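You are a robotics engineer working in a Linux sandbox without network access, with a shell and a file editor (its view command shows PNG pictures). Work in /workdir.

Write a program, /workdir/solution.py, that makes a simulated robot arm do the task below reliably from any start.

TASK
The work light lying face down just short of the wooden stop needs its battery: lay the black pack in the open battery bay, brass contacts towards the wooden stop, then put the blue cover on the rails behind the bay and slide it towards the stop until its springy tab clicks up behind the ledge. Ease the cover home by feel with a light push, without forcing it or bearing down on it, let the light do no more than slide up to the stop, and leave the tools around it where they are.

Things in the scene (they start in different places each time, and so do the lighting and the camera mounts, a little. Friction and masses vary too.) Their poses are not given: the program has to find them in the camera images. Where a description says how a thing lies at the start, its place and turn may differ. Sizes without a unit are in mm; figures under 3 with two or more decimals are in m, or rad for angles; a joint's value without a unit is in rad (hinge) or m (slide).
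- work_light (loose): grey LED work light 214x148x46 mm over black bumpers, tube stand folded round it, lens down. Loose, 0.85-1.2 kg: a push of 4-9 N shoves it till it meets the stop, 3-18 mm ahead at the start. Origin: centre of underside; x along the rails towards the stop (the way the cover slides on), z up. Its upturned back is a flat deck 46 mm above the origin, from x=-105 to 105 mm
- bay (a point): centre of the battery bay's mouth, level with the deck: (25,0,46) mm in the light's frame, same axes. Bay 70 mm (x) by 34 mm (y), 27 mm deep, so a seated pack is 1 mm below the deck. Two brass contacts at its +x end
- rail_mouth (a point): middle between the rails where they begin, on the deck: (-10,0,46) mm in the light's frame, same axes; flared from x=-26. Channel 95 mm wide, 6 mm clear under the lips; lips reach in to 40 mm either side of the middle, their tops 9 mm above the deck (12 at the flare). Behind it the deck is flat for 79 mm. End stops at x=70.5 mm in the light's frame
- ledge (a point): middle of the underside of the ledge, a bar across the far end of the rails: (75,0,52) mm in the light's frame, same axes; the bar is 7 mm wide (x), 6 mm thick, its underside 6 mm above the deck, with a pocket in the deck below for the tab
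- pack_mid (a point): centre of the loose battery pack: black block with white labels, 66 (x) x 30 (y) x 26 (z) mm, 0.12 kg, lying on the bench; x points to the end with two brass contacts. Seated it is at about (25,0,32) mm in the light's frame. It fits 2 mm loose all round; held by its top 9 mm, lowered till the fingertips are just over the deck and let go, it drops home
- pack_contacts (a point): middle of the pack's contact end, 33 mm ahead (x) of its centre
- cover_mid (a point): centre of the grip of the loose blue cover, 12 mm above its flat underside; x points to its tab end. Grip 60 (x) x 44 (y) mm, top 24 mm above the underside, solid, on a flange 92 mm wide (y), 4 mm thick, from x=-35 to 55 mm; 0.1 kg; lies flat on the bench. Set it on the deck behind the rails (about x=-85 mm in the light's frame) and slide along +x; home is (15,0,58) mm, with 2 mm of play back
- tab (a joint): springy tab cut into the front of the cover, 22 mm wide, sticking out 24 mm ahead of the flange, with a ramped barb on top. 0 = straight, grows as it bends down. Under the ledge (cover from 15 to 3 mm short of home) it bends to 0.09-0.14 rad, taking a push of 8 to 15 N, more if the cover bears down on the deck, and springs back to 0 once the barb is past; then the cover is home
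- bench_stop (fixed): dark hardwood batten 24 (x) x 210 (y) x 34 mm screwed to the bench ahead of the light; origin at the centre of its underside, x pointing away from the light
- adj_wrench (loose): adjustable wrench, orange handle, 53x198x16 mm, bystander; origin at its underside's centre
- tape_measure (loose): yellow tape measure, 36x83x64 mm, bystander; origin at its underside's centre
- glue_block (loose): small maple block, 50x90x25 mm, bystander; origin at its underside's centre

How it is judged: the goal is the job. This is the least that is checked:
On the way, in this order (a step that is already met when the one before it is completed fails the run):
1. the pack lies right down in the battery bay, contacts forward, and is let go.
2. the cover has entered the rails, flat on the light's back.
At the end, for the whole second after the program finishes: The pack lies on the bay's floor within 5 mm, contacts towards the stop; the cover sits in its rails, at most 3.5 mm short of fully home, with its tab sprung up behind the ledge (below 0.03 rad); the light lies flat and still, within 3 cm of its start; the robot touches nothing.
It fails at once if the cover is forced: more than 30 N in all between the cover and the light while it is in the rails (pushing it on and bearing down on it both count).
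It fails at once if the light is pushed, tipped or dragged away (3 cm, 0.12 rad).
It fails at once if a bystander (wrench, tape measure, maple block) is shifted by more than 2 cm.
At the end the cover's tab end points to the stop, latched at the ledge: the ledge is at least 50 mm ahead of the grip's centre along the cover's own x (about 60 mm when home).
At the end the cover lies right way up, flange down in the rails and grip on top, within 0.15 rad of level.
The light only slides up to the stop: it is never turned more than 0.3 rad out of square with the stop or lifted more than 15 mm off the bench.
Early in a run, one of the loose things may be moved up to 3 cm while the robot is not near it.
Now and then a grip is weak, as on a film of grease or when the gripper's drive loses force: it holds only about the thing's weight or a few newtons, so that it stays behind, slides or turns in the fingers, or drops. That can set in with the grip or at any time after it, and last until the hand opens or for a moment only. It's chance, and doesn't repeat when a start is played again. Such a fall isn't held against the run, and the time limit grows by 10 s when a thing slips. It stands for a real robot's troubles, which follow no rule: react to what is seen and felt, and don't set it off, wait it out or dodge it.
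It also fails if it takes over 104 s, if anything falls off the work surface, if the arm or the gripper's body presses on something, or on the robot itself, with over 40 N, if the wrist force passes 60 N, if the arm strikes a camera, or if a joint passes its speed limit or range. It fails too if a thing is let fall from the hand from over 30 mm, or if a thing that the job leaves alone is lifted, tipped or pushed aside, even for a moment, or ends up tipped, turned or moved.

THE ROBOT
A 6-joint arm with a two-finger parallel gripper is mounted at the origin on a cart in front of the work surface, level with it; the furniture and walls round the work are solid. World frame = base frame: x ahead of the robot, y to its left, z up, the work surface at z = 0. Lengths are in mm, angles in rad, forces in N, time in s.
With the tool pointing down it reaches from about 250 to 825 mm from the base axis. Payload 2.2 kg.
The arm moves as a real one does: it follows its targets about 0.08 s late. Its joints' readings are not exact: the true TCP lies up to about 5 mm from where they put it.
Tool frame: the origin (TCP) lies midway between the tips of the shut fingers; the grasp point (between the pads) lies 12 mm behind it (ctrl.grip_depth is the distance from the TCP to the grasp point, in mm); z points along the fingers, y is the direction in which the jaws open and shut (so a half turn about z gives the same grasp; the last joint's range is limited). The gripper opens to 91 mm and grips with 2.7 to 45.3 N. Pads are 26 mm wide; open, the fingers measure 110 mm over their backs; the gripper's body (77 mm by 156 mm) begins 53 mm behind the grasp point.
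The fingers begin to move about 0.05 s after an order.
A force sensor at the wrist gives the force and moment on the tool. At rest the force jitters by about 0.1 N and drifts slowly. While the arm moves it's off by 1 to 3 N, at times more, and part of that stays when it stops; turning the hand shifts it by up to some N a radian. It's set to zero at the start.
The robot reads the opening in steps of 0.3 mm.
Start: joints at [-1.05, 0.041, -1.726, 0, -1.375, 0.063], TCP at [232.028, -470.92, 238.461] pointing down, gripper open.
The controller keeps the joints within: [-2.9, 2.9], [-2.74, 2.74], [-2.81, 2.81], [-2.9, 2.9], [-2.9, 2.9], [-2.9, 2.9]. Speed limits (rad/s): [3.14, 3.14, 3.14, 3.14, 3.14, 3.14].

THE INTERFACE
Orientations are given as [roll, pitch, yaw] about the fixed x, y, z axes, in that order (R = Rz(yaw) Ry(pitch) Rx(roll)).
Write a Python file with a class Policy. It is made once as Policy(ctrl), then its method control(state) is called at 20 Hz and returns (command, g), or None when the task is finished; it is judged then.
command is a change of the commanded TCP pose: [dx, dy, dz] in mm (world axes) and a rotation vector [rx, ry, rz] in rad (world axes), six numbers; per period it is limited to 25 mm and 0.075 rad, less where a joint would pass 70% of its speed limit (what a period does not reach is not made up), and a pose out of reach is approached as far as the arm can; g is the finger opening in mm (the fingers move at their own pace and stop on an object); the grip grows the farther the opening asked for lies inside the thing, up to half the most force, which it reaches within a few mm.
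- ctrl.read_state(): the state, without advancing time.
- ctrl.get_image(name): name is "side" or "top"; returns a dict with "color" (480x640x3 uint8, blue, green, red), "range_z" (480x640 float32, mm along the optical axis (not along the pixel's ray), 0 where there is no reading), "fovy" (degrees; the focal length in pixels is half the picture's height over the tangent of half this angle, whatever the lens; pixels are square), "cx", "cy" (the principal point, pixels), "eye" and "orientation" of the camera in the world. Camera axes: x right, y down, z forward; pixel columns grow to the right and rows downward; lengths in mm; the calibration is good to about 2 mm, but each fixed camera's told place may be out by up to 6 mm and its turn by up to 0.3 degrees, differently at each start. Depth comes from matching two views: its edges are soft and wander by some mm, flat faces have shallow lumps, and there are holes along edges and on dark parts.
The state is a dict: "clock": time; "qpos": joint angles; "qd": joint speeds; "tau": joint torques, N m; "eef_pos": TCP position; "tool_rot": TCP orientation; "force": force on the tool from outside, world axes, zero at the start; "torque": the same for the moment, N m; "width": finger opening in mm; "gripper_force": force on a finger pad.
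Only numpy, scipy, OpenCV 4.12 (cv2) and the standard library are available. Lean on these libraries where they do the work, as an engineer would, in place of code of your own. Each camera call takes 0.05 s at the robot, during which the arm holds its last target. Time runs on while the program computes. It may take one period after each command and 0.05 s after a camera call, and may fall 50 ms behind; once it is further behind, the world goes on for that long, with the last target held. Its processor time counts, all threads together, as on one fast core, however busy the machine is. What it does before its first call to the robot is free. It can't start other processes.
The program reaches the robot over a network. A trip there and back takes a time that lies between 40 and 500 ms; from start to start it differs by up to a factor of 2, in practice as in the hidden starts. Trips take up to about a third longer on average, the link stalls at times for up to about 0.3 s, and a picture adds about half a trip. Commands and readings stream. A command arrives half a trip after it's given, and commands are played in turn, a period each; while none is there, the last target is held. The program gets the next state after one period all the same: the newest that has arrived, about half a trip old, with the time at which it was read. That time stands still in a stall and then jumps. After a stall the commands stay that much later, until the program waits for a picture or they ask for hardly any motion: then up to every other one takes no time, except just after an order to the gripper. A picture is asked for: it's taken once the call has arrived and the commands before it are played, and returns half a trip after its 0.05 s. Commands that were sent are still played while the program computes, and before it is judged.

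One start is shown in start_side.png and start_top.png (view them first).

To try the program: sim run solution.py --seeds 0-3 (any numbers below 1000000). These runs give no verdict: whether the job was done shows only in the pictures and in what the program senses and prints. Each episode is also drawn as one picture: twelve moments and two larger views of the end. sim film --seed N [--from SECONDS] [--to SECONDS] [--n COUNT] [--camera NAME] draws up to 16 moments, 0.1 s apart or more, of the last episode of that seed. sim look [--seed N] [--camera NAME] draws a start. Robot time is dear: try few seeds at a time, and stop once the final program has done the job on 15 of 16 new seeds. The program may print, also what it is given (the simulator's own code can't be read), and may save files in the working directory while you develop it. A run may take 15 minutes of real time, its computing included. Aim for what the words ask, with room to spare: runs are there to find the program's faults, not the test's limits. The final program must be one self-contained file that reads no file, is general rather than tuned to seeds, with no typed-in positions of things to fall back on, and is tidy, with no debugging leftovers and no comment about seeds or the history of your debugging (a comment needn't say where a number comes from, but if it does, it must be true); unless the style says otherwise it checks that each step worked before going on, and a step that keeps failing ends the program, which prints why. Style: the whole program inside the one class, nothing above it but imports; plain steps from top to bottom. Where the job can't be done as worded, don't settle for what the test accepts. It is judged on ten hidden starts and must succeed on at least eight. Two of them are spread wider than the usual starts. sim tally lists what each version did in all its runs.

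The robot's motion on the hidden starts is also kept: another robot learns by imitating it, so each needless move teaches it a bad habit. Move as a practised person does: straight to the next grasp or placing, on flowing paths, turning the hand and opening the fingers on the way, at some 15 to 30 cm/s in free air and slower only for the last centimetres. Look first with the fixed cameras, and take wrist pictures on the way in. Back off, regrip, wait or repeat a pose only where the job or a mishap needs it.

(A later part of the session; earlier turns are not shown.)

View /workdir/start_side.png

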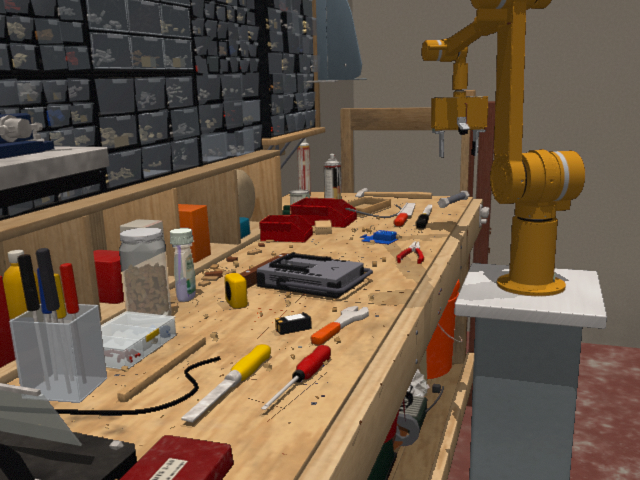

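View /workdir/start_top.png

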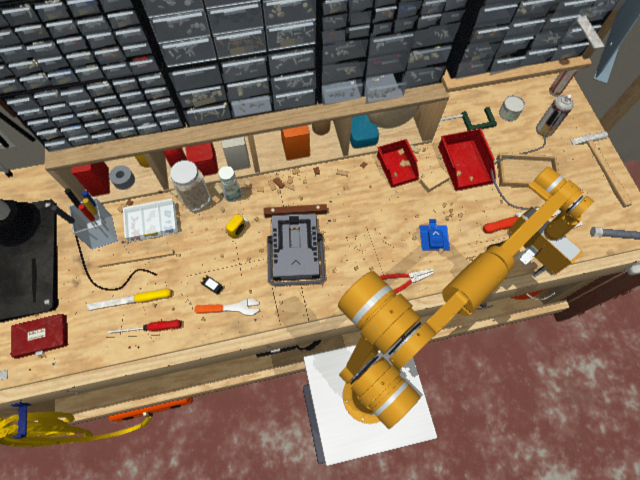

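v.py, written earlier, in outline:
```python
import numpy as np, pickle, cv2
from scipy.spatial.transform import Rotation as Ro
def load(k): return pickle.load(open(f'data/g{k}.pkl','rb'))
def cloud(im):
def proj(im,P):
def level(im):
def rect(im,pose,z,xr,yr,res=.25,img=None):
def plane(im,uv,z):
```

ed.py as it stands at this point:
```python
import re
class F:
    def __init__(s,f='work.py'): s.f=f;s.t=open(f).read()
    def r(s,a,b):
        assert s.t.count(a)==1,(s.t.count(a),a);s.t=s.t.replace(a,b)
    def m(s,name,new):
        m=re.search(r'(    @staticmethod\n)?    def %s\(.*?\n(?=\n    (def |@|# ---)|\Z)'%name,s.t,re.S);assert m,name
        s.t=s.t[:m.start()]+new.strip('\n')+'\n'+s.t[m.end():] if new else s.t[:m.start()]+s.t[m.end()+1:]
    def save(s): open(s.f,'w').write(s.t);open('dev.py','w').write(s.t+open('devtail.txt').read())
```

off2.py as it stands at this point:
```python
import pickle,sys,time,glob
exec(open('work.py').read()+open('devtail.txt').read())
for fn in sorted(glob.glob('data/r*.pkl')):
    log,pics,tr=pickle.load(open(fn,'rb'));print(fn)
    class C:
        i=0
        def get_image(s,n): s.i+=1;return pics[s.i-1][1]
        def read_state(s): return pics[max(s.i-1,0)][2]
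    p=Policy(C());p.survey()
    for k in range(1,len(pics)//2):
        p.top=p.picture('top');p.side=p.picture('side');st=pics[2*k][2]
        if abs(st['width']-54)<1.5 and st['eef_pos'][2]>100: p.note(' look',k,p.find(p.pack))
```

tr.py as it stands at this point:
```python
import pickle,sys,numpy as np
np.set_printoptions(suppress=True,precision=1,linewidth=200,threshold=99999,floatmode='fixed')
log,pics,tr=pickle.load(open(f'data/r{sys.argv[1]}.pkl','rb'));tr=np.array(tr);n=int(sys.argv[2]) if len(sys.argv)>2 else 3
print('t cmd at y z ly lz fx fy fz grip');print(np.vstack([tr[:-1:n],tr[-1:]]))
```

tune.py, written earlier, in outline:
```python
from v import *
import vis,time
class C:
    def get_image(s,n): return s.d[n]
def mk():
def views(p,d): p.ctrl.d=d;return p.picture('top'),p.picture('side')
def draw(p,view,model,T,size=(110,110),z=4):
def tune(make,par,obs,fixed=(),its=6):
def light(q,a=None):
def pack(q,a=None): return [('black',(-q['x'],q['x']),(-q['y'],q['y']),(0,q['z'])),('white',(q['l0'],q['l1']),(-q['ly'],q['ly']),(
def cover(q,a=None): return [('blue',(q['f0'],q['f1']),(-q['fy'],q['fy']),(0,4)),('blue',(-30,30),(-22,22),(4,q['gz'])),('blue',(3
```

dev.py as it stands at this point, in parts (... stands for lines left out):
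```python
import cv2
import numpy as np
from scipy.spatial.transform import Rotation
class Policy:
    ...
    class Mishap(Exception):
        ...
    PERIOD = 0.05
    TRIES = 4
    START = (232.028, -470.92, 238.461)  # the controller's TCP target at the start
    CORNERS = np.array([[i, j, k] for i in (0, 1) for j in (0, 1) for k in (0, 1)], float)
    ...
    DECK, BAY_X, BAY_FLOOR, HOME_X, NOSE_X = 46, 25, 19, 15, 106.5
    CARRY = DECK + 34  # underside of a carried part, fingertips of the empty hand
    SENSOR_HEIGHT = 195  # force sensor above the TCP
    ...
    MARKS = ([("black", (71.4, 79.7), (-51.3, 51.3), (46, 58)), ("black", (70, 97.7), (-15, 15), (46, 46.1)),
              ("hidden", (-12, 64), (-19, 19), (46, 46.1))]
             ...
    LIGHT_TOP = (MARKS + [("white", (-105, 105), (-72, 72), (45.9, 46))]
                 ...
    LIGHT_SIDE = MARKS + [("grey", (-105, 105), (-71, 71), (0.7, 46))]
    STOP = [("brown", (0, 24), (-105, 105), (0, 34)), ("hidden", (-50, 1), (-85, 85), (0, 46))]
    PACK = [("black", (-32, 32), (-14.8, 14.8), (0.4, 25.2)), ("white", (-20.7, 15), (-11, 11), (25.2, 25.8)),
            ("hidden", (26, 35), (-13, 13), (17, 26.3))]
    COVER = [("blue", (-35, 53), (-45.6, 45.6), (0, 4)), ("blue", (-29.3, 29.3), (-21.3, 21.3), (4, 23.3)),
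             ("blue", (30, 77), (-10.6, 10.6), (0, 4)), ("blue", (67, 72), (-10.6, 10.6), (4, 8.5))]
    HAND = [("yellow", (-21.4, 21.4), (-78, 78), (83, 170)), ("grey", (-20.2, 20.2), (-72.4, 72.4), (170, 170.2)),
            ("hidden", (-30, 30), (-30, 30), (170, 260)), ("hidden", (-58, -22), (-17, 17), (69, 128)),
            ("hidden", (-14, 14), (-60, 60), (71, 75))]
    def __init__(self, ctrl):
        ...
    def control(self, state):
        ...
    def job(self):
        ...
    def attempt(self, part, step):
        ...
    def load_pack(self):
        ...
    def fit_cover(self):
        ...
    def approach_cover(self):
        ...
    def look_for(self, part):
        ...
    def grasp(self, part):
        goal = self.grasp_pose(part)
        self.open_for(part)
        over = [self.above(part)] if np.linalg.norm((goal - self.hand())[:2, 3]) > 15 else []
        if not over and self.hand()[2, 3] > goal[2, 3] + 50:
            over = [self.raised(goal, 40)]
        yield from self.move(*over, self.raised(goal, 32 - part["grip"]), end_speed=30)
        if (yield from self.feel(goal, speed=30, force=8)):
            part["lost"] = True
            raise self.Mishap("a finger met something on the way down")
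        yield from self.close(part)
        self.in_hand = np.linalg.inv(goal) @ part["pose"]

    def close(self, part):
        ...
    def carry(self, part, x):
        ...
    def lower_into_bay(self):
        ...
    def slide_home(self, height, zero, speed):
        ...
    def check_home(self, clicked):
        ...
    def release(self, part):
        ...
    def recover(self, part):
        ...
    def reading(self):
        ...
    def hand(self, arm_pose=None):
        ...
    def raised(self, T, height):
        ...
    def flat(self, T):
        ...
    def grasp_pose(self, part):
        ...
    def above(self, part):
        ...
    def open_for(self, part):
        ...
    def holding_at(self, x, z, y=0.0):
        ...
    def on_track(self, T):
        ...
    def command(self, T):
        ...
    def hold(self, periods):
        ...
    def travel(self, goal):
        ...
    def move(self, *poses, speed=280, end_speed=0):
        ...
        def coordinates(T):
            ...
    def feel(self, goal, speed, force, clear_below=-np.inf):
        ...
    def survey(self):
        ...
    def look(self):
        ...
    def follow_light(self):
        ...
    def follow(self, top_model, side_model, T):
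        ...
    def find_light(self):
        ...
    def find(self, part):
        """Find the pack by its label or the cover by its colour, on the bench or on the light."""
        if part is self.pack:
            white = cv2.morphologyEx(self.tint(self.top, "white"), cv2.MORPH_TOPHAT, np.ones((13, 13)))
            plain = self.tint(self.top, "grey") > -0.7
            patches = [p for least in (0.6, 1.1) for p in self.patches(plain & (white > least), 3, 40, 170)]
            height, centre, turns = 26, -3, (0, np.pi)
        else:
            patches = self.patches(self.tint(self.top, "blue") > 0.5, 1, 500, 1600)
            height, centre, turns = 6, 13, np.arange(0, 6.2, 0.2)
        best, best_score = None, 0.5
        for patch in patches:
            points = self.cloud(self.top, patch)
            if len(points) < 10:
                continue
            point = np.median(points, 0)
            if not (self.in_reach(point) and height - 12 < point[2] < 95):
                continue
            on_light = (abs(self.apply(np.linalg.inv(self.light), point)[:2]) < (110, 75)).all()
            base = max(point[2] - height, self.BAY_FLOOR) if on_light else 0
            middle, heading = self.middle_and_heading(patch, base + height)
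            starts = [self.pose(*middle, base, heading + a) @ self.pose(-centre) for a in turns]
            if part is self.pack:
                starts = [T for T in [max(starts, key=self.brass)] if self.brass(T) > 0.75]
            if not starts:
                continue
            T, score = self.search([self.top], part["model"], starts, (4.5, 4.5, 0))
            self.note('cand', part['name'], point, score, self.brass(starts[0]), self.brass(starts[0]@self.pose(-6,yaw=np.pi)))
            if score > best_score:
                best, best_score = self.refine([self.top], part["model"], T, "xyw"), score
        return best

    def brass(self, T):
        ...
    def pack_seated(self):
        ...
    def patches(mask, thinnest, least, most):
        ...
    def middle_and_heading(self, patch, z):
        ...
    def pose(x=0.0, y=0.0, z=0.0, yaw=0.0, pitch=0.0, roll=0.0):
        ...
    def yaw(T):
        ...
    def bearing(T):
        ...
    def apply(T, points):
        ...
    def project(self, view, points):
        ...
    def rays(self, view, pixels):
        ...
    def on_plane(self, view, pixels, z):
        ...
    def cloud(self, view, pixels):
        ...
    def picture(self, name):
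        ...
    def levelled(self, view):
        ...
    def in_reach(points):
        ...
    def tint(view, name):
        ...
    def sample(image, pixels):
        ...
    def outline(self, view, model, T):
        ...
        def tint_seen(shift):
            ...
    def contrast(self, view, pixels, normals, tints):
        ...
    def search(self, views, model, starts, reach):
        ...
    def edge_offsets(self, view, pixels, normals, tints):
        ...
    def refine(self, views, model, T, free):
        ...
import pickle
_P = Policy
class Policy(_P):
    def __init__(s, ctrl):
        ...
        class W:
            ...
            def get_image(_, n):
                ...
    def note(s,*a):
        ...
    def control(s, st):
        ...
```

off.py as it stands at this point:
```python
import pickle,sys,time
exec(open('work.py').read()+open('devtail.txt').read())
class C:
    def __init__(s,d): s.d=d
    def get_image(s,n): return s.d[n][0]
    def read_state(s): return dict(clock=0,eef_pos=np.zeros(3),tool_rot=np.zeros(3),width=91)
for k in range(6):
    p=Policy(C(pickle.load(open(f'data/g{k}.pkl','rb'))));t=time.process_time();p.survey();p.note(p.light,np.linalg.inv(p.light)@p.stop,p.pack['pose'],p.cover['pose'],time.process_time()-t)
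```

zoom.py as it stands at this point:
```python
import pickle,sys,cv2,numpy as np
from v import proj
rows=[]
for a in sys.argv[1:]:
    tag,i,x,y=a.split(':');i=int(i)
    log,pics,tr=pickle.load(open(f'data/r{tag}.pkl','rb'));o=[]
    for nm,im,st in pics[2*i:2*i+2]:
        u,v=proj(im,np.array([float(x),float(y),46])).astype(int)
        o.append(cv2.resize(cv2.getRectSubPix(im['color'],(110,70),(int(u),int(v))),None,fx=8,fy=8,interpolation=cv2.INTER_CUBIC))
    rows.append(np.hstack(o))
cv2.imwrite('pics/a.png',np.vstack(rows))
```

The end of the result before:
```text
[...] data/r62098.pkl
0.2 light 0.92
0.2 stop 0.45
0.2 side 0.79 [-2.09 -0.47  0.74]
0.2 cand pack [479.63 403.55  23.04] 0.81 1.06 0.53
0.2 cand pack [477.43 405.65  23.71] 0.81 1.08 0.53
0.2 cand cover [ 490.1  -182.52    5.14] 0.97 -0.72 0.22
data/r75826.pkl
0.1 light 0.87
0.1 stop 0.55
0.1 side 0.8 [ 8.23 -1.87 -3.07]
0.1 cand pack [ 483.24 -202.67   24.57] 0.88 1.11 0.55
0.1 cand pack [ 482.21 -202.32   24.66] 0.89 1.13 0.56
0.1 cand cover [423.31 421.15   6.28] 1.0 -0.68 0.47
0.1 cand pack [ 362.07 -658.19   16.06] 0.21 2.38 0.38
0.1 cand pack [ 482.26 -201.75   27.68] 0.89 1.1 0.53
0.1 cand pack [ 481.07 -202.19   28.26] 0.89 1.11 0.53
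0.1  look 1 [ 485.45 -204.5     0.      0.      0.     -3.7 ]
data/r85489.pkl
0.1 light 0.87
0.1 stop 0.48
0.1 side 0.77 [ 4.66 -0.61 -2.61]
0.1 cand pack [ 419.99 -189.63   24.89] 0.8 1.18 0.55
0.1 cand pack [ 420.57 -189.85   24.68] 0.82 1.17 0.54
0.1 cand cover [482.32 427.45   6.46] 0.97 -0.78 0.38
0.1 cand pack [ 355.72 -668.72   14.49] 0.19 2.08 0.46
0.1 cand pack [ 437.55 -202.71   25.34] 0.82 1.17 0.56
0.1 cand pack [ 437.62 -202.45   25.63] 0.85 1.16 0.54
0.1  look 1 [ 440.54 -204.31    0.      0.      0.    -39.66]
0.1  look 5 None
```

```bash
cd /workdir; python3 zoom.py 60576:3:380:-325 60576:4:380:-325; python3 - <<'E'
import pickle,cv2,numpy as np
from v import proj
log,pics,tr=pickle.load(open('data/r60576.pkl','rb'));im=pics[6][1];u,v=proj(im,np.array([375,-322,26.])).astype(int)
np.set_printoptions(linewidth=200);c=im['color'][v-9:v+10,u-9:u+10].astype(float);print(c.min(2).astype(int));print((30*(c.max(2)-c.min(2))/(c.max(2)+20)).astype(int))
E
```

View /workdir/pics/a.png

```text
[[120 127 131 123 123 119  84  74  73  73 109 120 118 117 112 115 114 114 114]
 [126 129 122  99  88  78  51  56  65  56  78 121 120 120 118 115 117 118 117]
 [128 116  86  75  66  53  44  49  44  41  55 113 121 124 121 118 114 114 113]
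 [121  72  48  64  50  51  41  41  33  38  59  94 108 120 115 112 109 111 114]
 [111  41  25  47  50  42  44  40  59  92 143 153  84 106 110 103 103 108 110]
 [ 65  18   9  26  42  52  95  97 148 183 237 234 110  92 102  87  95 102 104]
 [ 81  26   6  21  40  91 177 187 236 236 226 237 175  90 104  82  94 102  97]
 [122  48  17  12  41 115 225 239 238 213 146 218 211 106  97  89  98  99  94]
 [120  76  32  12  14  74 175 238 235 133 103 119 120  82  73  87  99  94  85]
 [126 118  76  21  11  53 147 226 216 118 101 105 105 102  79  70 100 101  93]
 [120 125 114  38   8  17  69 136 123 106 106 107 107 107  99  59 103 120 119]
 [118 119 114  52  20   8  19  50  96 105 107 108 108 109 106  76  74 120 126]
 [115 118 116  80  45  18  16  19  65 106 107 107 108 107 108 102  53 113 129]
 [119 121 122 118  87  34  13  13  41  97 108 107 110 108  99  91  44  76 118]
 [127 125 128 127 122  57  18  12  23  64 100 108  99  93  60  33  18  30  79]
 [132 129 130 128 115  63  28  12  11  26  66  90  63  35  16  12  13  16  53]
 [133 135 133 115  71  58  46  13  15  17  20  32  23  16  16  19  17  13  28]
 [131 134 126  73  58  61  72  33  15  11  10  16  12  17  11  14  11  22  33]
 [125 122 110  64  55  60  92  58  26  15  15   8  12  17  15  15  14  29  48]]
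[[11 10 11 11 11 10 12 17 17 13 10 11 11 10 11 11 11 11 11]
 [11 10 11 14 14  9  7 15 17 13  9 10 11 10 11 11 11 11 11]
 [10 10 12 17 17  8  2  8  8  2  7 10 11 10 11 11 11 11 11]
 [11  9 11 17 15  7  1  1  3  3  2  7 11 11 11 11 12 11 11]
 [10  8  1  7  1  1  1  2  0  1  1  1  8 12 11 10 11 10 11]
 [10  3  5  4  2  1  0  0  1  1  0  0  2 12 12  5  7  9 11]
 [10  6  5  2  1  0  1  1  0  0  0  0  1  8 12 11 11 11 11]
 [10  9  0  3  0  1  1  0  0  1  1  1  1  2 11 10 11 12 11]
 [11 10  8  4  1  0  1  0  0  1  1  1  1  1  8  8 11 11 10]
 [10 11 11  8  1  0  1  1  1  1  1  1  1  1  1  9 12 11  8]
 [11 11 11 10  3  2  0  1  1  1  1  1  1  1  1  6 11 11 11]
 [11 11 11 10  3  1  2  0  1  1  1  1  1  1  1  1 10 11 11]
 [11 11 11 11  9  2  0  1  1  1  1  1  1  1  1  0  8 11 10]
 [11 11 11 11 10  7  1  2  0  1  1  1  1  1  1  1  3  9 10]
 [10 11 11 11 11  9  2  0  1  2  1  1  1  1  1  0  1  7 10]
 [10 11 10 10 10 10  6  3  2  1  1  1  1  1  3  4  2  0  8]
 [10 10 10 10 10  9  8  3  2  2  0  0  0  2  3  0  2  3  5]
 [10 10 11 10  9  9 10  7  0  4  5  1  5  1  4  4  5  0  7]
 [10 11 10  9  9 10 11  9  3  0  2  5  1  1  2  1  3  5  9]]
```

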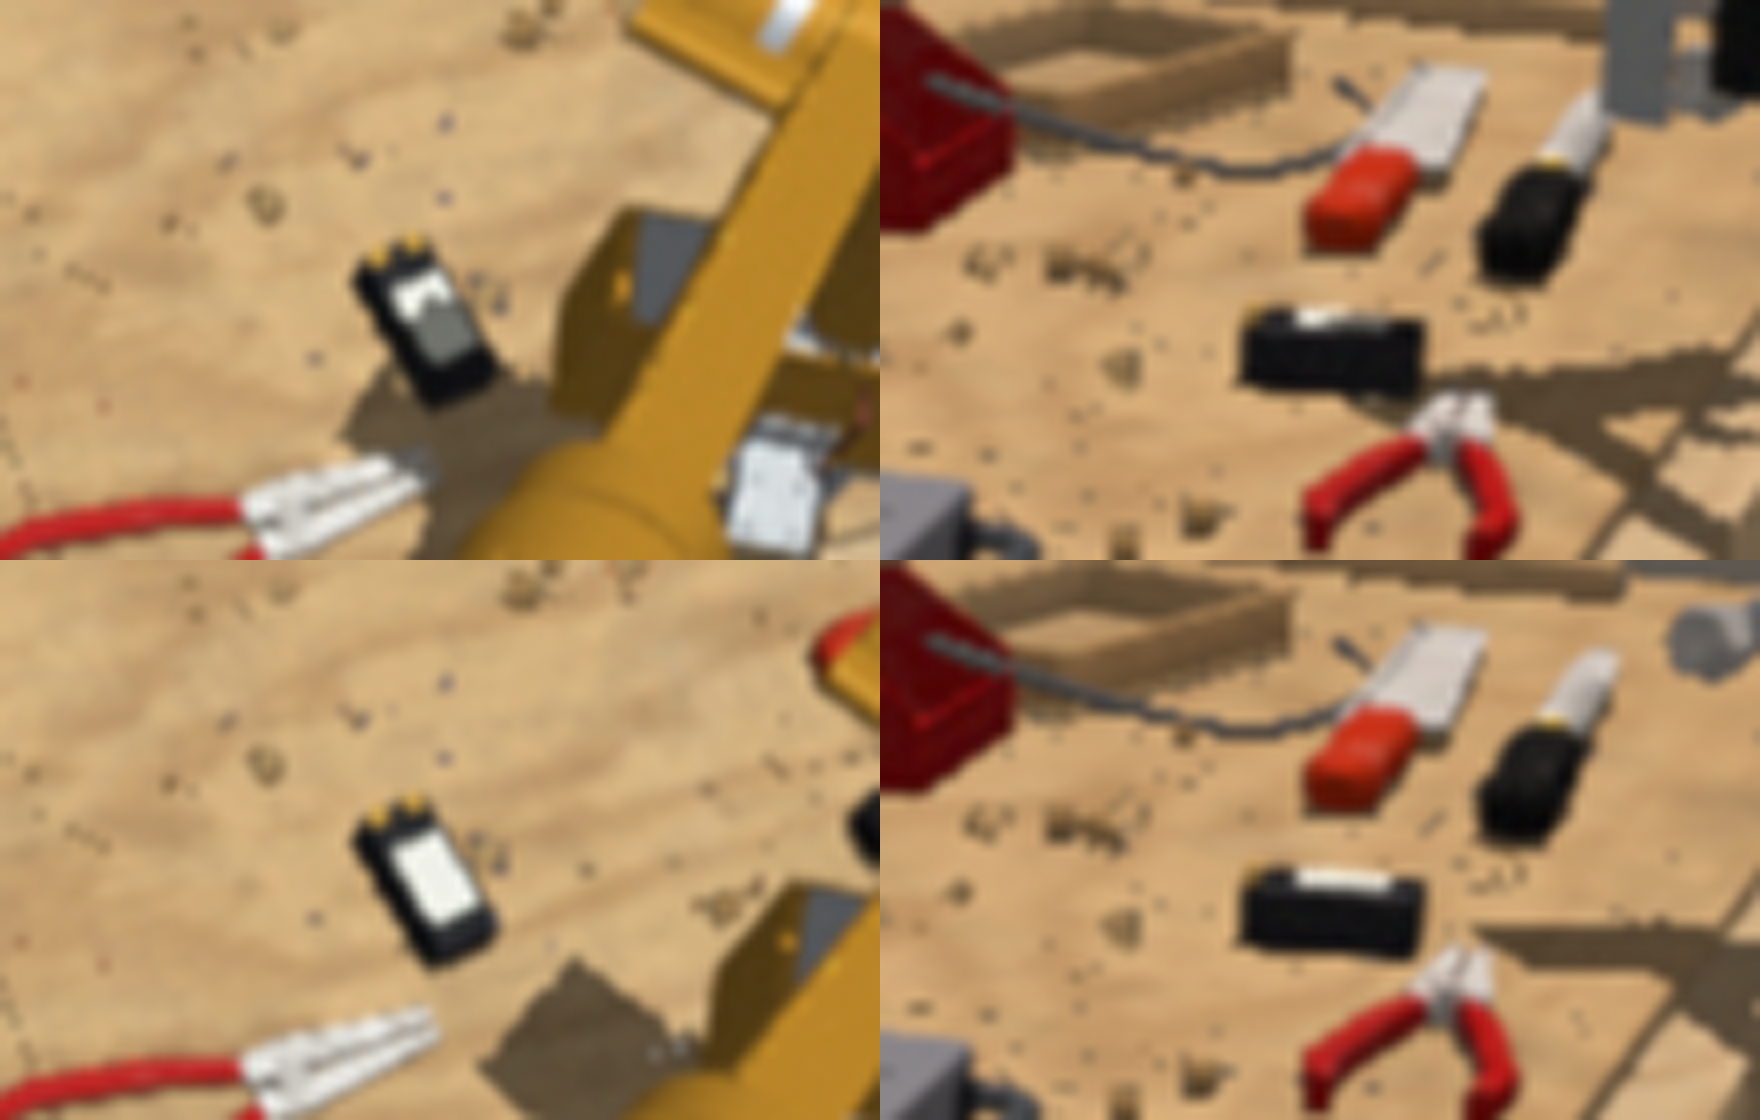

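```bash
cd /workdir; cat > e4.py <<'E'
from ed import F
f=F()
f.r('''            white = cv2.morphologyEx(self.tint(self.top, "white"), cv2.MORPH_TOPHAT, np.ones((13, 13)))
            plain = self.tint(self.top, "grey") > -0.7
            patches = [p for least in (0.6, 1.1) for p in self.patches(plain & (white > least), 3, 40, 170)]
''','''            bright = self.top["colour"][..., 1] * (self.tint(self.top, "grey") > -0.6)
            patches = [patch for level in (75, 120, 175) for patch in self.patches(bright > level, 3, 40, 170)]
''')
f.r('''end_speed=30)
        if (yield from self.feel(goal, speed=30, force=8)):''','''end_speed=20)
        if (yield from self.feel(goal, speed=20, force=6)):''')
f.r('32 - part["grip"]','30 - part["grip"]')
f.save()
E
python3 e4.py; python3 off2.py | grep -E "look|data"; sim run dev.py --seeds 6-9 | grep -vE "cand|light top|follow|used|inhand score"
```

```text
data/r59908.pkl
0.1  look 1 [415.48 327.01   0.     0.     0.     4.96]
0.1  look 5 None
data/r60576.pkl
0.2  look 1 [ 398.49 -323.6     0.      0.      0.     12.2 ]
0.2  look 2 [ 398.5  -323.67    0.      0.      0.     12.94]
0.2  look 3 [ 377.24 -323.03    0.      0.      0.     15.47]
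0.2  look 4 [ 377.04 -322.76    0.      0.      0.     14.49]
0.2  look 8 None
data/r61875.pkl
0.1  look 1 [ 429.68 -298.94    0.      0.      0.    -44.13]
0.1  look 5 None
data/r62098.pkl
data/r75826.pkl
0.1  look 1 [ 485.45 -204.5     0.      0.      0.     -3.65]
data/r85489.pkl
0.1  look 1 [ 440.54 -204.31    0.      0.      0.    -39.66]
0.1  look 5 None
seed 6: ran (31.13 s, 0.81 s of it while the program computed)
  peaks (forces smoothed over 0.04 s; joint_speed as a share of its limit): {'wrist_N': 8.76, 'joint_speed': 0.25}
  printed:
    0.0 light 0.68
    0.0 stop 0.36
    0.0 side 0.81 [ 2.   -0.14 -4.45]
    3.0 hand 0.55 [-5.79  7.44 -1.19]
    3.0   change [ 0.01  0.03  0.    0.    0.   -0.01]
    9.2 hand 0.75 [-5.29  1.39 -1.37]
    9.3   change 0.52 [ 0.38 -0.39  0.    0.    0.    0.15]
    9.3 inhand 0.75 [ -1.34   0.   -15.41   0.    -3.59  -0.  ]
    11.5 bay False [0.12 0.49 0.21]
    14.2 hand 0.62 [-4.16 -1.37 -1.94]
    14.2   change [-0.03 -0.06  0.    0.    0.    0.01]
    14.2   change 0.68 [ 0.78  0.03  0.    0.    0.   -0.12]
    14.2 seated 0.88 0.26
    19.4 hand 0.82 [-4.65  0.32 -1.54]
    19.4   change 0.46 [ 0.29 -0.02  0.    0.    0.    0.09]
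    19.4 inhand 0.9 [ 0.74  0.   -7.69 -0.    0.21 -0.  ]
    28.1 slide 2.94 3.0 5.02 True
    29.6 hand 0.83 [-5.14  0.97 -1.67]
    29.6 light slid [ 4.69  0.    0.    0.    0.   -0.  ]
    29.6 home 0.59 -1.46
    Done: the pack is in the bay and the cover is home.
    tag 77709
seed 7: ran (36.83 s, 0.93 s of it while the program computed)
  peaks (forces smoothed over 0.04 s; joint_speed as a share of its limit): {'wrist_N': 9.3, 'joint_speed': 0.25}
  printed:
    0.0 light 0.88
    0.0 stop 0.61
    0.0 side 0.72 [-4.05  0.51 -2.59]
    4.8 hand 0.53 [ 5.39  1.53 -0.93]
    4.8   change 0.67 [ 0.35 -0.08  0.    0.    0.    0.07]
    10.6 hand 0.73 [ 4.83  2.34 -1.76]
    10.6   change 0.5 [-0.28  0.09  0.    0.    0.    0.17]
    10.6 inhand 0.75 [  3.32   0.   -13.87   0.    -0.25  -0.  ]
    13.2 bay False [ 0.31 -0.53 -0.35]
    17.1 hand 0.63 [ 8.43 -1.16 -2.2 ]
    17.1   change [-0.08 -0.41  0.    0.    0.   -0.16]
    17.1   change 0.6 [24.17  6.66  0.    0.    0.   -0.05]
    17.1 seated 1.0 0.81
    23.5 hand 0.66 [ 5.12  1.22 -1.64]
    23.6   change 0.54 [ 0.49 -0.33  0.    0.    0.    0.44]
    23.6 inhand 0.8 [ 0.85  0.   -7.4   0.    1.12  0.  ]
    33.6 slide 14.42 2.11 4.89 True
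    35.4 hand 0.8 [ 5.39  2.22 -2.05]
    35.4 light slid [13.7  0.   0.   0.   0.   0. ]
    35.4 home 0.58 -4.41
    Done: the pack is in the bay and the cover is home.
    tag 60778
seed 8: ran (32.13 s, 0.86 s of it while the program computed)
  peaks (forces smoothed over 0.04 s; joint_speed as a share of its limit): {'wrist_N': 8.33, 'joint_speed': 0.28}
  printed:
    0.0 light 0.95
    0.0 stop 0.66
    0.0 side 0.59 [-5.29 -0.74 -1.3 ]
    2.9 hand 0.62 [ 1.18 -4.83 -3.56]
    2.9   change [-0.   -0.    0.    0.    0.   -0.02]
    8.7 hand 0.78 [-0.01 -2.69 -1.29]
    8.8   change 0.45 [-0.08  0.24  0.    0.    0.   -0.14]
    8.8 inhand 0.6 [  1.87  -0.   -17.76  -0.     0.12  -0.  ]
    11.1 bay False [-0.18 -0.17 -0.31]
    14.0 hand 0.49 [-0.53 -2.95 -0.83]
    14.0   change [-0.01 -0.01  0.    0.    0.    0.02]
    14.0   change 0.67 [ 0.44 -1.48  0.    0.    0.   -2.88]
    14.0 seated 1.0 0.49
    19.5 hand 0.75 [ 0.07 -2.96 -1.79]
    19.5   change 0.45 [-0.13  0.1   0.    0.    0.   -0.19]
    19.5 inhand 0.79 [-0.33 -0.   -5.99 -0.   -0.3   0.  ]
    29.1 slide 6.3 7.13 7.43 True
    30.7 hand 0.88 [ 0.09 -2.71 -1.51]
    30.7 light slid [ 5.08  0.    0.    0.    0.   -0.  ]
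    30.7 home 0.45 0.89
    Done: the pack is in the bay and the cover is home.
    tag 86618
seed 9: ran (31.72 s, 1.05 s of it while the program computed)
  peaks (forces smoothed over 0.04 s; joint_speed as a share of its limit): {'wrist_N': 7.9, 'joint_speed': 0.18}
  printed:
    0.0 light 0.92
    0.0 stop 0.65
    0.0 side 0.63 [3.6  0.56 1.16]
    3.0 hand 0.61 [ 4.04  7.41 -0.22]
    3.0   change [ 0.  0.  0.  0.  0. -0.]
    9.2 hand 0.79 [ 2.37  2.9  -2.08]
    9.2   change 0.46 [0.21 0.05 0.   0.   0.   0.18]
    9.2 inhand 0.67 [  0.66  -0.   -13.35   0.     0.35   0.  ]
    11.3 bay False [-0.16 -0.18  0.05]
    14.2 hand 0.59 [ 2.6  -0.17 -2.01]
    14.2   change [-0.07 -0.    0.    0.    0.    0.05]
    14.2   change 0.72 [-1.84  0.65  0.    0.    0.    1.25]
    14.2 seated 0.99 0.5
    19.6 hand 0.84 [ 1.95  2.84 -0.68]
    19.7   change 0.43 [ 0.02 -0.28  0.    0.    0.    0.32]
    19.7 inhand 0.86 [-1.36  0.   -7.76 -0.   -0.62 -0.  ]
    28.6 slide 7.21 1.18 6.17 True
    30.2 hand 0.88 [ 2.13  2.62 -2.05]
    30.2 light slid [ 8.29 -0.    0.    0.    0.    0.  ]
    30.2 home 0.47 -0.76
    Done: the pack is in the bay and the cover is home.
    tag 87888
seed 6 drawn, picture: /workdir/pics/film_20_6.png
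seed 7 drawn, picture: /workdir/pics/film_20_7.png
seed 8 drawn, picture: /workdir/pics/film_20_8.png
seed 9 drawn, picture: /workdir/pics/film_20_9.png
4 run
```

```bash
cd /workdir; for t in 86618 60778 77709; do python3 tr.py $t 6; done; cat > chk.py <<'E'
import pickle,sys
from tune import draw
exec(open('work.py').read()+open('devtail.txt').read())
rows=[]
for tag in sys.argv[1:]:
    log,pics,tr=pickle.load(open(f'data/r{tag}.pkl','rb'))
    class C:
        i=0
        def get_image(s,n): s.i+=1;return pics[s.i-1][1]
        def read_state(s): return pics[max(s.i-1,0)][2]
    c=C();p=Policy(c);p.note=lambda *a:0;p.survey();r=[draw(p,p.top,p.LIGHT_TOP,p.light,(100,84),5)]
    c.i=len(pics)-2;p.note=print
    try: list(p.check_home(True))
    except p.Mishap as e: print(e)
    r+=[draw(p,p.side,p.LIGHT_SIDE,p.light,(140,84),5),draw(p,p.side,getattr(p,'RAILED',p.COVER),p.cover['pose'],(70,42),10)];rows.append(np.hstack(r))
cv2.imwrite('pics/a.png',np.vstack(rows))
E
python3 chk.py 86618 60778 77709 87888 | grep home
```

View /workdir/pics/a.png

```text
t cmd at y z ly lz fx fy fz grip
[[  20.4 -103.3 -110.7   -0.0    2.0    0.0    0.0   -0.4    0.6    0.2   22.6    0.0   21.3]
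 [  20.7  -93.2  -99.3    0.1    1.8    0.0    0.0   -0.1    0.2    0.1   22.6    0.0   21.3]
 [  21.0  -82.7  -88.1   -0.1    1.9    0.0    0.0   -0.6    0.1   -0.1   22.6    0.0   21.3]
 [  21.3  -72.2  -77.6   -0.1    1.9    0.0    0.0   -0.1    0.5    0.4   22.6    0.0   21.3]
 [  21.6  -61.7  -67.6   -0.0    1.9    0.0    0.0   -0.4   -0.0   -0.1   22.6    0.0   21.3]
 [  21.9  -51.2  -57.2    0.0    1.9    0.0    0.0   -0.4   -0.1    0.2   22.6    0.0   21.3]
 [  22.2  -41.2  -46.8    0.0    1.9    0.0    0.0   -0.6    0.2    0.2   22.6    0.0   21.3]
 [  22.5  -34.5  -38.0   -0.0    1.9    0.0    0.0   -0.2    0.4   -0.0   22.6    0.0   21.3]
 [  22.8  -30.3  -32.5    0.0    1.9    0.0    0.0   -0.5   -0.2   -0.0   22.6    0.0   21.3]
 [  23.1  -27.7  -29.1    0.0    1.9    0.0    0.0    0.1    0.1    0.4   22.6    0.0   21.3]
 [  23.4  -25.3  -26.6   -0.0    1.9    0.0    0.0   -0.3    0.1    0.0   22.6    0.0   21.3]
 [  23.7  -22.9  -24.2   -0.0    1.9    0.0    0.0   -0.0    0.1   -0.1   22.7    0.0   21.3]
 [  24.0  -20.5  -21.9    0.0    1.9    0.0    0.0   -0.2    0.1    0.3   22.6    0.0   21.3]
 [  24.3  -18.1  -19.8    0.0    1.8    0.0    0.0   -2.0    0.1    1.1   22.7    0.0   21.3]
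 [  24.6  -15.7  -17.3    0.0    1.8    0.0    0.0   -2.1    0.4    1.3   22.7    0.0   21.3]
 [  24.9  -13.3  -14.7   -0.0    1.9    0.0    0.0   -2.3    0.2    1.1   22.6    0.0   21.3]
 [  25.2  -10.9  -12.3   -0.0    1.9    0.0    0.0   -2.1    0.3    1.6   22.7    0.0   21.3]
 [  25.5   -9.0   -9.8   -0.0    1.9    0.0    0.0   -2.2    0.5    1.3   22.7    0.0   21.3]
 [  25.8   -7.6   -8.6   -0.1    1.9    0.0    0.0   -3.4    0.0    2.2   22.7    0.0   21.3]
 [  26.1   -6.3   -7.4   -0.1    1.9    0.0    0.0   -4.7    0.2    3.4   22.7    0.0   21.3]
 [  26.4   -4.9   -5.7   -0.0    1.9    0.0    0.0   -3.6    0.1    2.5   22.7    0.0   21.3]
 [  26.7   -3.6   -4.3   -0.0    1.9    0.0    0.0   -3.8   -0.3    2.6   22.7    0.0   21.3]
 [  27.0   -2.2   -3.0   -0.0    1.9    0.0    0.0   -3.8    0.0    2.5   22.7    0.0   21.3]
 [  27.3   -0.9   -1.9   -0.0    1.9    0.0    0.0   -4.5   -0.0    3.1   22.7    0.0   21.3]
 [  27.6    0.5   -0.9    0.0    1.9    0.0    0.0   -6.0    0.2    4.5   22.7    0.0   21.3]
 [  27.9    1.8    0.2   -0.0    2.0    0.0    0.0   -7.4    0.2    5.6   22.7    0.0   21.3]
 [  28.2    3.2    1.9    0.0    1.9    0.0    0.0   -5.3   -0.1    3.4   22.7    0.0   21.3]
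 [  28.5    4.5    3.7    0.1    1.9    0.0    0.0   -3.4   -0.1    2.2   22.7    0.0   21.3]
 [  28.8    5.9    5.2   -0.0    1.9    0.0    0.0   -3.5    0.3    2.5   22.7    0.0   21.3]
 [  29.1    7.2    7.1    0.0    1.9    0.0    0.0    1.1   -0.2   -2.1   22.6    1.0   21.3]]
t cmd at y z ly lz fx fy fz grip
[[  24.6 -111.4 -118.8   -0.1    2.9    0.0    0.0   -0.2    0.1    0.4   22.6    0.0   29.4]
 [  24.9 -101.3 -108.7    0.0    1.9    0.0    0.0    0.3    0.4   -0.0   22.6    0.0   29.4]
 [  25.2  -90.8  -97.4    0.5    2.0    0.0    0.0    0.2    0.1    0.6   22.6    0.0   29.4]
 [  25.5  -80.3  -87.5    0.2    1.9    0.0    0.0   -0.2   -0.1    0.6   22.6    0.0   29.4]
 [  25.8  -69.8  -77.2    0.0    1.9    0.0    0.0   -0.2    0.2    0.3   22.6    0.0   29.4]
 [  26.1  -59.3  -66.8    0.0    1.9    0.0    0.0    0.0    0.1   -0.1   22.6    0.0   29.4]
 [  26.4  -49.3  -56.3   -0.0    1.9    0.0    0.0   -0.0    0.2    0.3   22.6    0.0   29.4]
 [  26.7  -42.7  -47.1   -0.0    1.9    0.0    0.0    0.1    0.3    0.2   22.6    0.0   29.4]
 [  27.0  -38.5  -41.3    0.0    1.9    0.0    0.0   -0.0    0.1   -0.1   22.6    0.0   29.4]
 [  27.3  -35.8  -37.6    0.0    1.9    0.0    0.0    0.1    0.3   -0.0   22.6    0.0   29.4]
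 [  27.6  -33.4  -35.1    0.0    1.9    0.0    0.0   -0.1    0.2    0.0   22.6    0.0   29.4]
 [  27.9  -31.0  -32.7    0.0    1.9    0.0    0.0    0.0    0.3    0.1   22.6    0.0   29.4]
 [  28.2  -28.6  -30.3    0.0    1.9    0.0    0.0   -0.1    0.2    0.3   22.6    0.0   29.4]
 [  28.5  -26.2  -28.4   -0.1    1.6    0.0    0.0   -1.0    0.2   -0.5   22.6    0.0   29.4]
 [  28.8  -23.8  -26.2   -0.2    1.4    0.0    0.0   -1.8    0.4   -1.1   22.6    0.0   29.4]
 [  29.1  -21.4  -23.6   -0.1    1.5    0.0    0.0   -2.6    0.2   -2.1   22.6    0.0   29.4]
 [  29.4  -19.0  -20.9   -0.1    1.7    0.0    0.0   -2.8    0.4   -2.7   22.6    0.0   29.4]
 [  29.7  -16.6  -18.4   -0.0    1.8    0.0    0.0   -2.5    0.1   -2.9   22.6    0.0   29.4]
 [  30.0  -14.2  -15.9    0.0    1.9    0.0    0.0   -2.5    0.4   -2.9   22.6    0.0   29.4]
 [  30.3  -11.8  -13.5    0.0    1.9    0.0    0.0   -2.6    0.1   -3.0   22.6    0.0   29.4]
 [  30.6   -9.5  -11.4    0.0    1.8    0.0    0.0   -3.4    0.4   -3.1   22.6    0.0   29.4]
 [  30.9   -8.2   -9.7   -0.0    1.6    0.0    0.0   -5.0    0.0   -2.7   22.6    0.0   29.4]
 [  31.2   -6.8   -8.2   -0.1    1.6    0.0    0.0   -4.8   -0.1   -3.6   22.6    0.0   29.4]
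 [  31.5   -5.5   -5.8    0.1    2.2    0.0    0.0   -0.9    0.1   -4.6   22.6    1.0   29.4]
 [  31.8   -4.1   -4.7    0.1    2.1    0.0    0.0   -1.3    0.6   -4.5   22.6    1.0   29.4]
 [  32.1   -2.8   -3.7    0.1    2.0    0.0    0.0   -1.5    0.2   -3.4   22.6    1.0   29.4]
 [  32.4   -1.4   -2.4    0.1    2.0    0.0    0.0   -1.7    0.3   -3.2   22.6    1.0   29.4]
 [  32.7   -0.1   -0.2    0.2    2.6    0.0    0.0   -0.7    0.1   -1.3   22.6    1.0   29.4]
 [  33.0    1.3    0.7    0.2    2.4    0.0    0.0    0.0    0.3   -0.4   22.6    1.0   29.4]
 [  33.3    2.6    1.6    0.0    2.0    0.0    0.0   -0.8    0.5    0.5   22.6    1.0   29.4]
 [  33.6    4.0    2.1    0.1    1.8    0.0    0.0   -5.6    0.8    3.3   22.6    1.0   29.4]]
t cmd at y z ly lz fx fy fz grip
[[  20.3  -99.9 -107.2   -0.2    2.3    0.0    0.0   -0.6    0.2   -0.7   22.6    0.0   17.9]
 [  20.6  -89.8  -95.9    0.1    1.8    0.0    0.0   -0.9   -0.4   -0.4   22.6    0.0   17.9]
 [  20.9  -79.3  -84.6    0.2    1.9    0.0    0.0   -0.5   -0.0    0.1   22.6    0.0   17.9]
 [  21.2  -68.8  -74.9    0.1    1.9    0.0    0.0   -0.2    0.1   -0.7   22.6    0.0   17.9]
 [  21.5  -58.3  -64.6    0.0    1.9    0.0    0.0   -0.2    0.1   -0.4   22.6    0.0   17.9]
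 [  21.8  -47.8  -54.2   -0.0    1.9    0.0    0.0   -0.4    0.2   -0.2   22.6    0.0   17.9]
 [  22.1  -37.9  -43.7   -0.0    1.9    0.0    0.0   -0.7   -0.3   -0.4   22.6    0.0   17.9]
 [  22.4  -31.2  -34.8   -0.0    1.9    0.0    0.0   -0.3   -0.3   -0.6   22.6    0.0   17.9]
 [  22.7  -27.0  -29.3   -0.0    1.9    0.0    0.0   -0.6    0.4   -0.6   22.6    0.0   17.9]
 [  23.0  -24.3  -25.8    0.0    1.9    0.0    0.0   -0.3    0.1   -0.1   22.6    0.0   17.9]
 [  23.3  -21.9  -23.4    0.0    1.9    0.0    0.0   -0.4   -0.6   -0.3   22.6    0.0   17.9]
 [  23.6  -19.5  -20.9    0.0    1.9    0.0    0.0   -0.4   -0.2   -0.6   22.6    0.0   17.9]
 [  23.9  -17.1  -19.0   -0.1    1.5    0.0    0.0   -1.1   -0.1   -1.4   22.6    0.0   17.9]
 [  24.2  -14.7  -17.0   -0.1    1.3    0.0    0.0   -2.2   -0.4   -2.1   22.6    0.0   17.9]
 [  24.5  -12.3  -14.2   -0.0    1.5    0.0    0.0   -2.4   -0.3   -3.0   22.6    0.0   17.9]
 [  24.8   -9.9  -11.8   -0.0    1.7    0.0    0.0   -3.5   -0.2   -2.8   22.6    0.0   17.9]
 [  25.1   -8.5  -10.0   -0.0    1.4    0.0    0.0   -4.1    0.0   -3.6   22.6    0.0   17.9]
 [  25.4   -7.2   -8.5   -0.0    1.5    0.0    0.0   -4.6    0.0   -4.0   22.6    0.0   17.9]
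 [  25.7   -5.8   -6.5    0.0    1.9    0.0    0.0   -2.8   -0.2   -5.2   22.6    0.0   17.9]
 [  26.0   -4.5   -4.6    0.1    2.2    0.0    0.0   -1.9   -0.3   -5.1   22.6    1.0   17.9]
 [  26.3   -3.1   -3.7    0.1    2.1    0.0    0.0   -1.8    0.1   -4.9   22.6    1.0   17.9]
 [  26.6   -1.8   -2.5    0.0    2.0    0.0    0.0   -2.0    0.1   -4.5   22.6    1.0   17.9]
 [  26.9   -0.4   -0.6    0.1    2.3    0.0    0.0    2.1   -0.1   -3.6   22.6    1.0   17.9]
 [  27.2    0.9    0.5    0.1    2.3    0.0    0.0   -1.1   -0.2   -2.4   22.6    1.0   17.9]
 [  27.5    2.3    1.8    0.1    2.2    0.0    0.0   -0.7   -0.1   -1.7   22.6    1.0   17.9]
 [  27.8    3.6    2.3    0.0    2.0    0.0    0.0   -3.5   -0.1    0.6   22.6    1.0   17.9]
 [  28.1    4.7    3.0    0.0    1.8    0.0    0.0   -6.6    0.1    2.6   22.6    1.0   17.9]]
home 0.4496014886380484 0.8993980962964088
home 0.5810572385804302 -4.342241261579034
home 0.5880473893027283 -1.4718323352991547
home 0.4665841153235112 -0.7531681016155289
```

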